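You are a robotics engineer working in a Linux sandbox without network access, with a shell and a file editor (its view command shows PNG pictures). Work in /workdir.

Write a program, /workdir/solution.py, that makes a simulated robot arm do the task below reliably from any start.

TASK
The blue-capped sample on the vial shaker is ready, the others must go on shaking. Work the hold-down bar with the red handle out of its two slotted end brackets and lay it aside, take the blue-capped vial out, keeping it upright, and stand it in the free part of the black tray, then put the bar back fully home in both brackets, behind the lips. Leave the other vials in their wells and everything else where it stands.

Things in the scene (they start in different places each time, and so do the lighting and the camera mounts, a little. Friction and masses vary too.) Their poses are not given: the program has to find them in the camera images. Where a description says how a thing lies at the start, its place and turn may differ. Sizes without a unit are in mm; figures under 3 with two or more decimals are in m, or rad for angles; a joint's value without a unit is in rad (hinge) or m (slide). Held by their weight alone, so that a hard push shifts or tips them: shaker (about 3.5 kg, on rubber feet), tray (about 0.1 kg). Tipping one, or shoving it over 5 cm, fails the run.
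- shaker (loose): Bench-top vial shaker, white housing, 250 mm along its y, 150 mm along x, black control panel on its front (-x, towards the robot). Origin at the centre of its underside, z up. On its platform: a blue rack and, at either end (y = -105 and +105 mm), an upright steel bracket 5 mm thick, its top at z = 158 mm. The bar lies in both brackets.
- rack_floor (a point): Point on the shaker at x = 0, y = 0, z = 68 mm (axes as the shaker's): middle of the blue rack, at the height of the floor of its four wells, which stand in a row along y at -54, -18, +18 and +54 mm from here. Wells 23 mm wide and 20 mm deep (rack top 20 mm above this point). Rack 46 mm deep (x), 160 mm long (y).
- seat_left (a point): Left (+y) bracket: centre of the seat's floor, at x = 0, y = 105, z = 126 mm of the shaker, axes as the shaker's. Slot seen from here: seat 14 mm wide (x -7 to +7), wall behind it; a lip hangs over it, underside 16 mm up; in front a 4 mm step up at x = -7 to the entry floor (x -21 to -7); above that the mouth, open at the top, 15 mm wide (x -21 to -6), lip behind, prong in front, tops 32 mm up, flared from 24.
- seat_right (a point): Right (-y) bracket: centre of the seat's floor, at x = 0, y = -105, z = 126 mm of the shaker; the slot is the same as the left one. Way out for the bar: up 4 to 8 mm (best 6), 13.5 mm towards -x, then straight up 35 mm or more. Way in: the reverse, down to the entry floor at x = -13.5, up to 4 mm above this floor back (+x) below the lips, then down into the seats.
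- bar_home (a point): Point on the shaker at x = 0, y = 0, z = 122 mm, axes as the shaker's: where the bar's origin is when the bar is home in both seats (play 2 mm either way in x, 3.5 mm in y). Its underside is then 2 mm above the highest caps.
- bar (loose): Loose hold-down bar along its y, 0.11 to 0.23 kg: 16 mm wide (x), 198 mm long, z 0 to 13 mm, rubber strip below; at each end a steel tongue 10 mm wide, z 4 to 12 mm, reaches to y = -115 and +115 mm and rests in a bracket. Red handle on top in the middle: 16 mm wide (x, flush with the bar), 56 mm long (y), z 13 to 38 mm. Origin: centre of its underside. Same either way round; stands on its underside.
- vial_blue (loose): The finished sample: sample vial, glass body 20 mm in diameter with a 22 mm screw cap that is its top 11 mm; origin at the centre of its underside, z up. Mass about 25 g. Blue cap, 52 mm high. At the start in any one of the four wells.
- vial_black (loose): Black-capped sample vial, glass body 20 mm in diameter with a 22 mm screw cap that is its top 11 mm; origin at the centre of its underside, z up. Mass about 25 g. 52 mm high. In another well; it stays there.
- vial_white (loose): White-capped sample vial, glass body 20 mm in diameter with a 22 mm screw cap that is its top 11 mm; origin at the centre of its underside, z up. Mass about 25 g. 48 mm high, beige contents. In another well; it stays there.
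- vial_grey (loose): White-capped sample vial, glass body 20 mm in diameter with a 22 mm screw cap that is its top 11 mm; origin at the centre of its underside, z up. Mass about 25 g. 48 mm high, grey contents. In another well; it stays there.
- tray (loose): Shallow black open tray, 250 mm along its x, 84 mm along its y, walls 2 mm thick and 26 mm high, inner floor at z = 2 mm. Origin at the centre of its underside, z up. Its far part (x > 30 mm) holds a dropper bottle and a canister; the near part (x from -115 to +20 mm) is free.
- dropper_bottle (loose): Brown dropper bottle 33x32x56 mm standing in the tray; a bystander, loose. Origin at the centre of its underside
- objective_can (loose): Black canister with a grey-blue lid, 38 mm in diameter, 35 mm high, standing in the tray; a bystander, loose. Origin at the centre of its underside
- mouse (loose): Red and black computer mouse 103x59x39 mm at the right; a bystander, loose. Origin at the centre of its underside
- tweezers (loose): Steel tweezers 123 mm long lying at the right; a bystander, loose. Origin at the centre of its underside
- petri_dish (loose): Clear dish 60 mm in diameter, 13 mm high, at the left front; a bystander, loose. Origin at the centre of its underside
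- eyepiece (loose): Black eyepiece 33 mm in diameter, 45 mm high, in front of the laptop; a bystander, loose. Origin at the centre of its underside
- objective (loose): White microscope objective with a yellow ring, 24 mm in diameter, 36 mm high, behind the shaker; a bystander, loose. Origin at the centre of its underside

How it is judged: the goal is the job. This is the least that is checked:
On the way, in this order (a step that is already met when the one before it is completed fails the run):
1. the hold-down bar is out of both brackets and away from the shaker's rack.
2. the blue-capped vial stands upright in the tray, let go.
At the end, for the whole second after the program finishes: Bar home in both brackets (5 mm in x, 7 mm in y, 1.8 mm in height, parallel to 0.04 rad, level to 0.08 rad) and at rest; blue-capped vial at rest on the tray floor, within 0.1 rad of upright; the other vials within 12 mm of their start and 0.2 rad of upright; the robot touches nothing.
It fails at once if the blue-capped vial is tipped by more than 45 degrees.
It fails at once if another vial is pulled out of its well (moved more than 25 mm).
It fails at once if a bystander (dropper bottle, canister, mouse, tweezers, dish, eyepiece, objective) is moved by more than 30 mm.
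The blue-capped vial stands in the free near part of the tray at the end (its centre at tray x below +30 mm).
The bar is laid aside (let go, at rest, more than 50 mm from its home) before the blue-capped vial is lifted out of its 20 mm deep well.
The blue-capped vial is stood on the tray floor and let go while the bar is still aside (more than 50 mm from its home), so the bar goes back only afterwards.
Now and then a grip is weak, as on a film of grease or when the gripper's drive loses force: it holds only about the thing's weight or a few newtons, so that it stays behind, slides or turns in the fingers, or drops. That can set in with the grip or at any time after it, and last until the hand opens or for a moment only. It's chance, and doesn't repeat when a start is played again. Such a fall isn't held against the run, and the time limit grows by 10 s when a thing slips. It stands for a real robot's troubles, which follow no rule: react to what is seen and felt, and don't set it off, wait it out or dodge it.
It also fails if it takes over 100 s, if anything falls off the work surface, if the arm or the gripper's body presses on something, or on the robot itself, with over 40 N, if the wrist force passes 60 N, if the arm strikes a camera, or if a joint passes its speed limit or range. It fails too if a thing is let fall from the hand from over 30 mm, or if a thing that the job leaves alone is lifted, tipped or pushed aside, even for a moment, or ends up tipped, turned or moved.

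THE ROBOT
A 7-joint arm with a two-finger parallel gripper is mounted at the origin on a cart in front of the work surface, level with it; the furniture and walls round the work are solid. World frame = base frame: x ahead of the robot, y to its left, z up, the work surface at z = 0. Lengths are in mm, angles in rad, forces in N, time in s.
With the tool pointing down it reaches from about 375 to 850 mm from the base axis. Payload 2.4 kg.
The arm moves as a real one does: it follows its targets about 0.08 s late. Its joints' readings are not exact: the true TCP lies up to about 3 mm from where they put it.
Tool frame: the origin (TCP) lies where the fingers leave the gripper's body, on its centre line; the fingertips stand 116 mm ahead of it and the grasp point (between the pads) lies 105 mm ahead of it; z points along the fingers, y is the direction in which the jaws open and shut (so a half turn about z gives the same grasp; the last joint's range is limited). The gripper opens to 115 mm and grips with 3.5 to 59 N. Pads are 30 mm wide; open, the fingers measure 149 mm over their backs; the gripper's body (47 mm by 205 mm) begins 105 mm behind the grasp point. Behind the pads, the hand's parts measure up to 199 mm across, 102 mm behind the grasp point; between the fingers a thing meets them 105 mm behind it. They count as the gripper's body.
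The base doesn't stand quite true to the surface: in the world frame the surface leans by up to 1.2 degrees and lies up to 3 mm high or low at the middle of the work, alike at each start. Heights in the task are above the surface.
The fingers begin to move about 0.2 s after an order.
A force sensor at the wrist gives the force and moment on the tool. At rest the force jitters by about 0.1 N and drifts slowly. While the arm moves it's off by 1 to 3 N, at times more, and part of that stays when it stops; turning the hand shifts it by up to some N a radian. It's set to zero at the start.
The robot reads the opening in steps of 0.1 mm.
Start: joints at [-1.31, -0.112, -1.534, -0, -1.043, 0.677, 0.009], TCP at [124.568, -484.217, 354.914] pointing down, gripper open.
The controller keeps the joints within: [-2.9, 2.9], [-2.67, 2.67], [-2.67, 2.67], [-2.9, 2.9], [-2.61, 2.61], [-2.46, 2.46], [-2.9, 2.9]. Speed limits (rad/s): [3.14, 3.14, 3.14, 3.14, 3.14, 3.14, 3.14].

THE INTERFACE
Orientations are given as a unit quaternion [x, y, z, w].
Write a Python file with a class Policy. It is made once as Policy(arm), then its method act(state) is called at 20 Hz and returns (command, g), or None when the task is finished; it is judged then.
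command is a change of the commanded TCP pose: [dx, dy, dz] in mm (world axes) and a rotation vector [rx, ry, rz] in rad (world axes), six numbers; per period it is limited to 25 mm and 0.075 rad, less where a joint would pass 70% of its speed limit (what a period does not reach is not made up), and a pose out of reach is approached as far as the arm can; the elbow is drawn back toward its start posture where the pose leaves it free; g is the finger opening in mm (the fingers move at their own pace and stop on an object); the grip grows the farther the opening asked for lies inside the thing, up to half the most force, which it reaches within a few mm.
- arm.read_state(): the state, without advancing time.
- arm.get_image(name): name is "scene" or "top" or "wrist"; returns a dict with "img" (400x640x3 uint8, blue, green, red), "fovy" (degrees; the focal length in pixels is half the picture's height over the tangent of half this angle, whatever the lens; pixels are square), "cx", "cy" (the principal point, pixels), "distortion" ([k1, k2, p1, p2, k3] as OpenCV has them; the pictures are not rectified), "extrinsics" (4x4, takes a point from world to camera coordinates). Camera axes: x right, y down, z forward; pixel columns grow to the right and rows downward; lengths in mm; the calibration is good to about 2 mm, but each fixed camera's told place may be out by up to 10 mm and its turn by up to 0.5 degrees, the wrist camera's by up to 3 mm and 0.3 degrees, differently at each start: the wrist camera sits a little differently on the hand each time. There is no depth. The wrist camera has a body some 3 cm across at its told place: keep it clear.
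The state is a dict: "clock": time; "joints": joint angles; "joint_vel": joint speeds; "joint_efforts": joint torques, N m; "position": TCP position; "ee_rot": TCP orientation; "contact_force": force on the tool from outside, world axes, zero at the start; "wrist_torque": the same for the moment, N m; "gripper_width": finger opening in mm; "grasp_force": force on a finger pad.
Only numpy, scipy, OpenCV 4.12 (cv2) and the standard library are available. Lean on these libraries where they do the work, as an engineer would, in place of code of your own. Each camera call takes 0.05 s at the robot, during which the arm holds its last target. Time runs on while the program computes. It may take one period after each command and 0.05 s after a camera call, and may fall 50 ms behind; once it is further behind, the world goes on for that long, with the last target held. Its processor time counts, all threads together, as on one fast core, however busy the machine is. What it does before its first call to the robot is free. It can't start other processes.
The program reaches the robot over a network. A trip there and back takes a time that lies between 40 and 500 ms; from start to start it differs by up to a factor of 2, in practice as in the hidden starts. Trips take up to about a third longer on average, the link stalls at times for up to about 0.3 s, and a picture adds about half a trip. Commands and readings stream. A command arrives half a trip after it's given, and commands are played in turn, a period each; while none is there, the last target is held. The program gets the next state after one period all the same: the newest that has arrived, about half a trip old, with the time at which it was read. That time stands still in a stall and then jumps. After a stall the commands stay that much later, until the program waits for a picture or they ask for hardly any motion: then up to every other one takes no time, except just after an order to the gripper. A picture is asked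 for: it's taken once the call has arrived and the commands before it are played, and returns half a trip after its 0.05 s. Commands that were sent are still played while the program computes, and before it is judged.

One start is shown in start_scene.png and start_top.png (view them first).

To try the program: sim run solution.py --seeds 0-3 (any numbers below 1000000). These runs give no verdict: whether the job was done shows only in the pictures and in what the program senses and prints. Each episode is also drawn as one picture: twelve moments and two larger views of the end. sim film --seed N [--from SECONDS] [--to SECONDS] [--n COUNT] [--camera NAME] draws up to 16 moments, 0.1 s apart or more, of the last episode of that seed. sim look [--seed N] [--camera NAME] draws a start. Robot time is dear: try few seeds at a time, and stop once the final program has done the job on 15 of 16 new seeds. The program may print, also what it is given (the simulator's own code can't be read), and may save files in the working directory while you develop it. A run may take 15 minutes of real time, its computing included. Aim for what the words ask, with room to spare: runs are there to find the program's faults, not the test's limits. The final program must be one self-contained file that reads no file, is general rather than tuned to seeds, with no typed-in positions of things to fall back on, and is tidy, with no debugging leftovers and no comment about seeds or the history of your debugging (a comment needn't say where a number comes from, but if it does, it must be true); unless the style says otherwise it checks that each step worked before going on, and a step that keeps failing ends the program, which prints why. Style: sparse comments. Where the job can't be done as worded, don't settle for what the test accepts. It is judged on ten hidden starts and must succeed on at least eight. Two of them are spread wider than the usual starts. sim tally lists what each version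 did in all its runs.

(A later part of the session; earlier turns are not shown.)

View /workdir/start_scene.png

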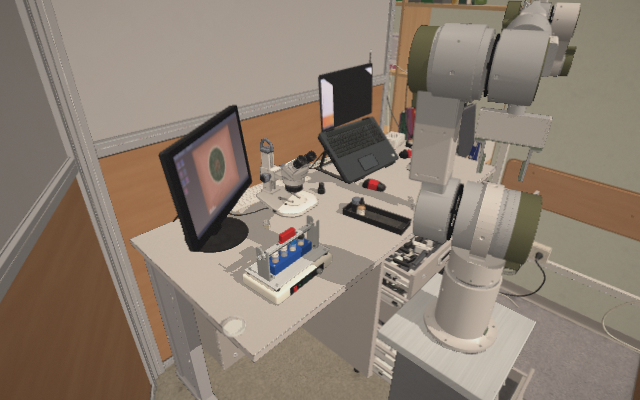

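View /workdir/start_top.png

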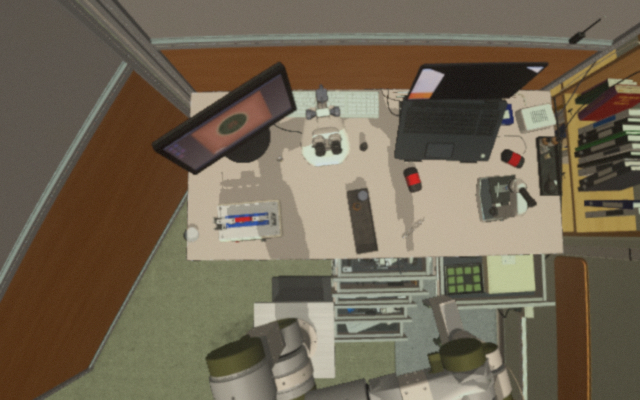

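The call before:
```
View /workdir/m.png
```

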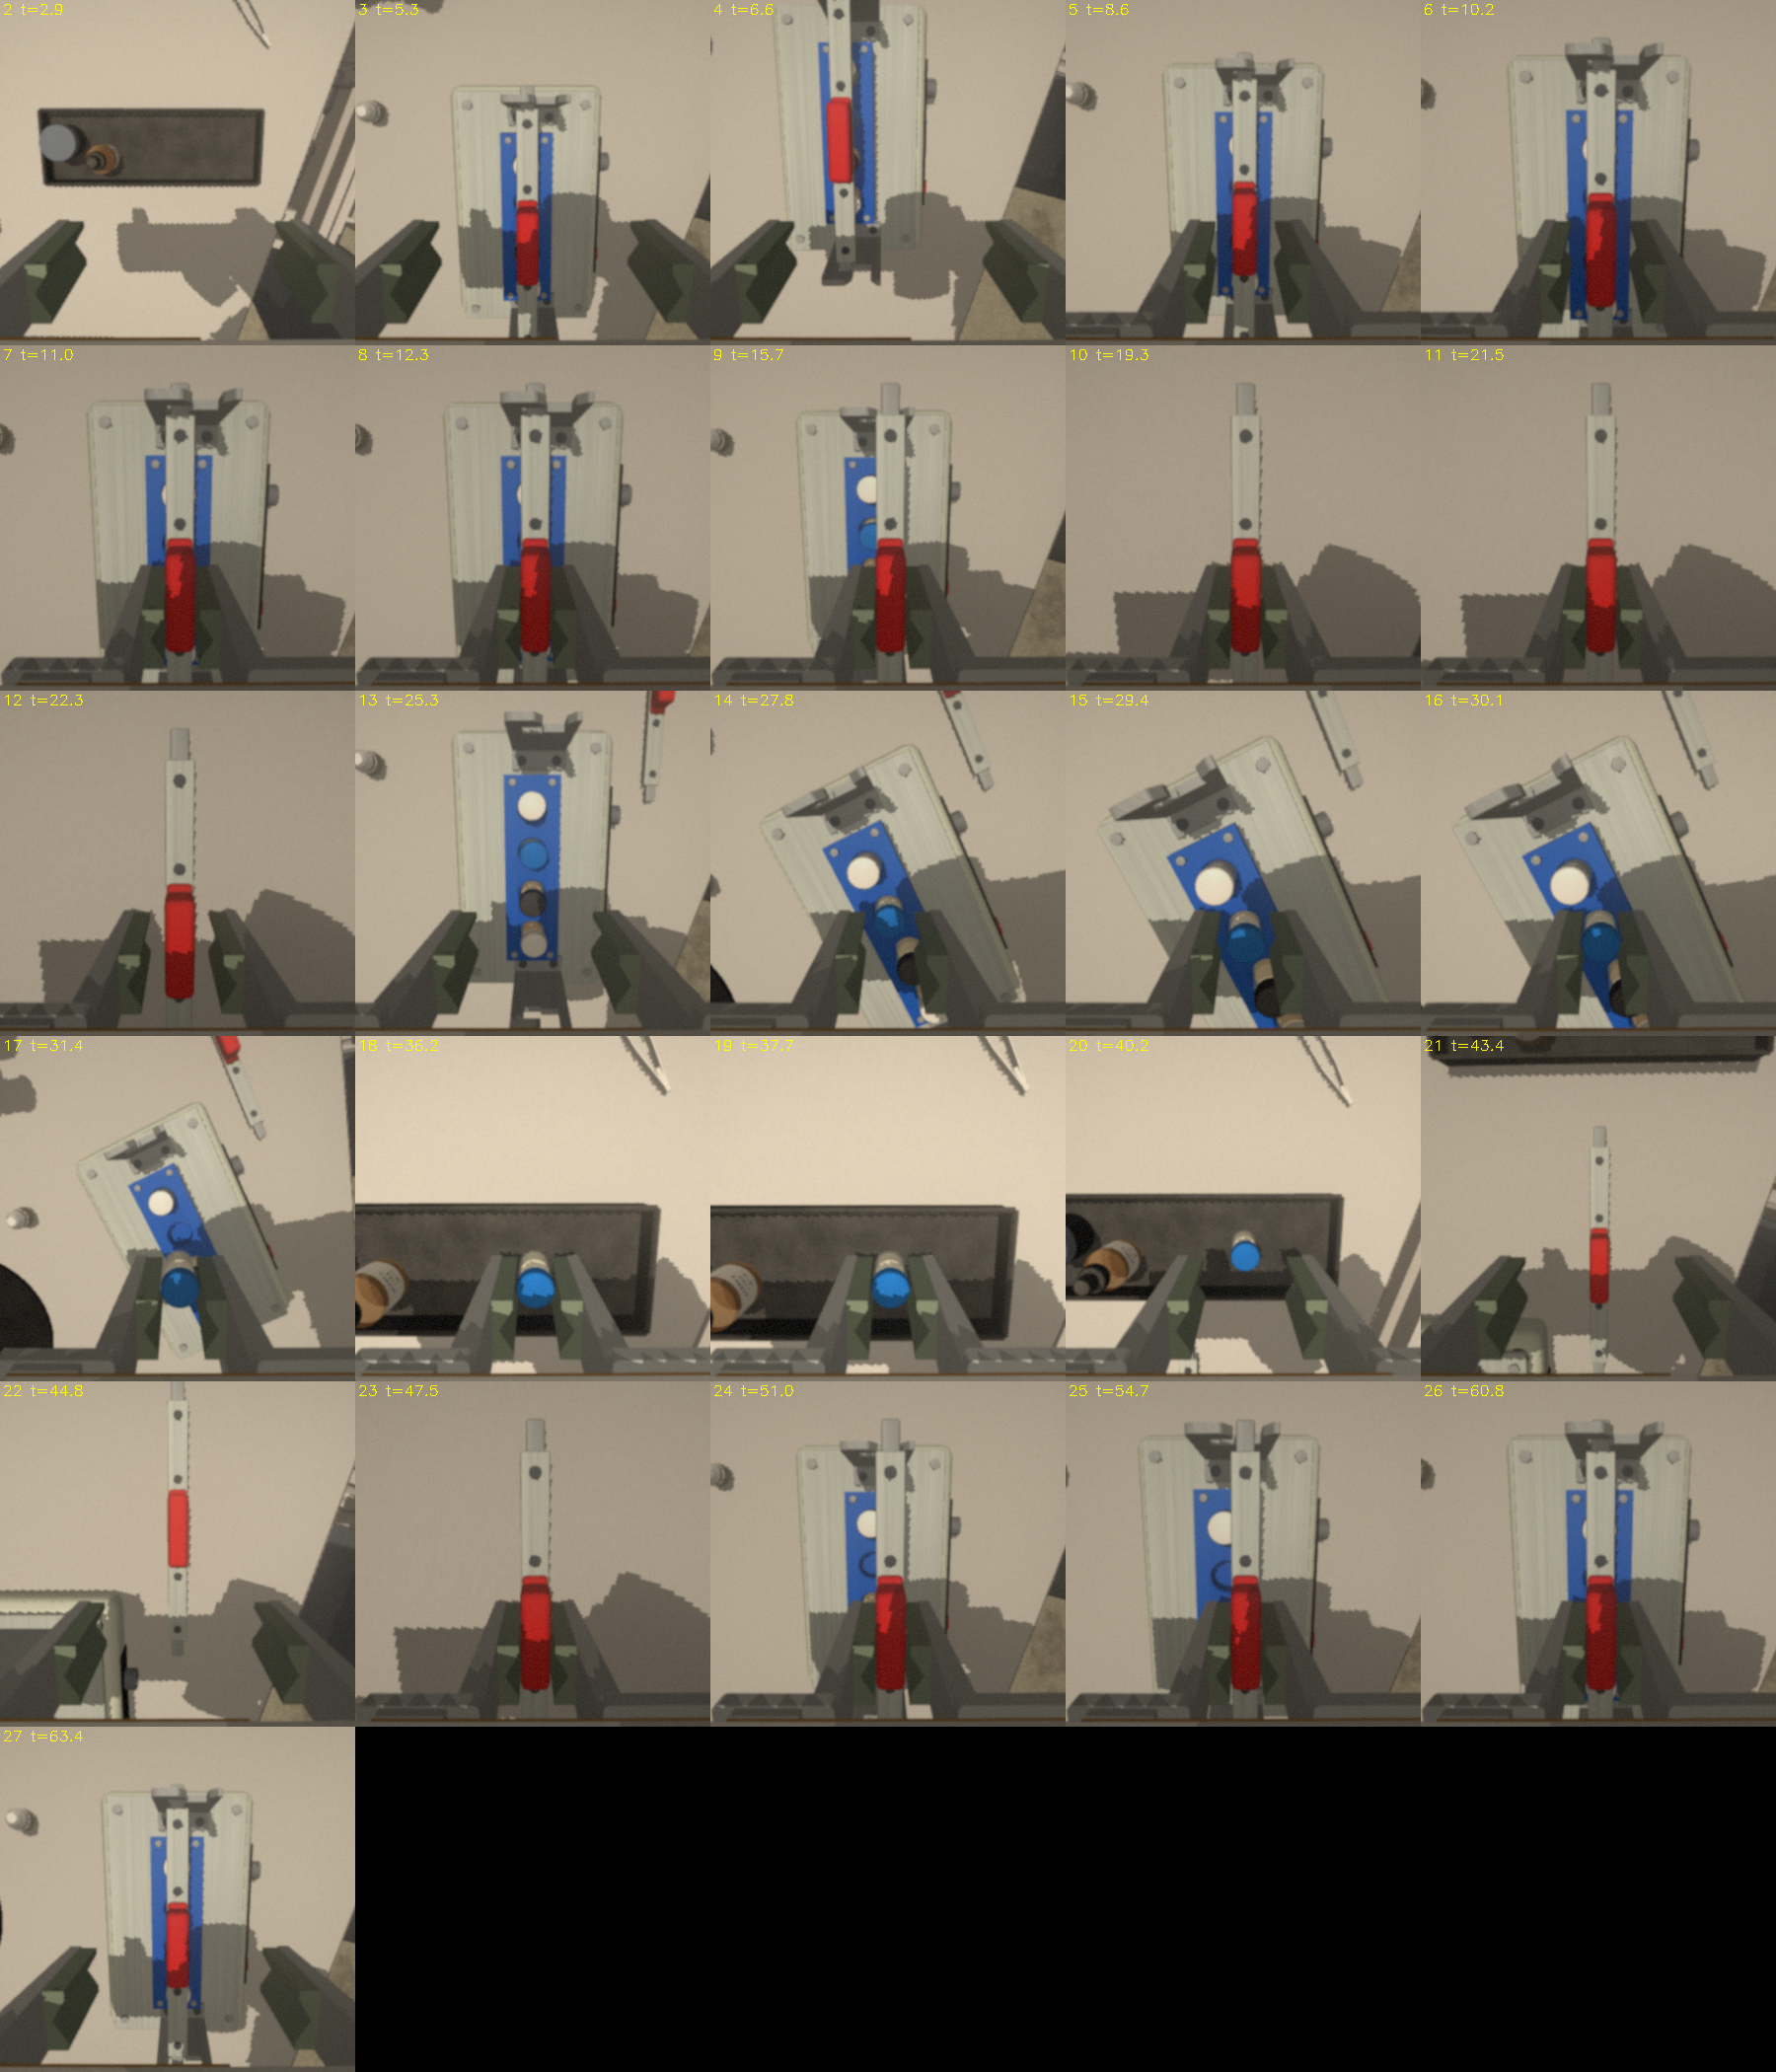

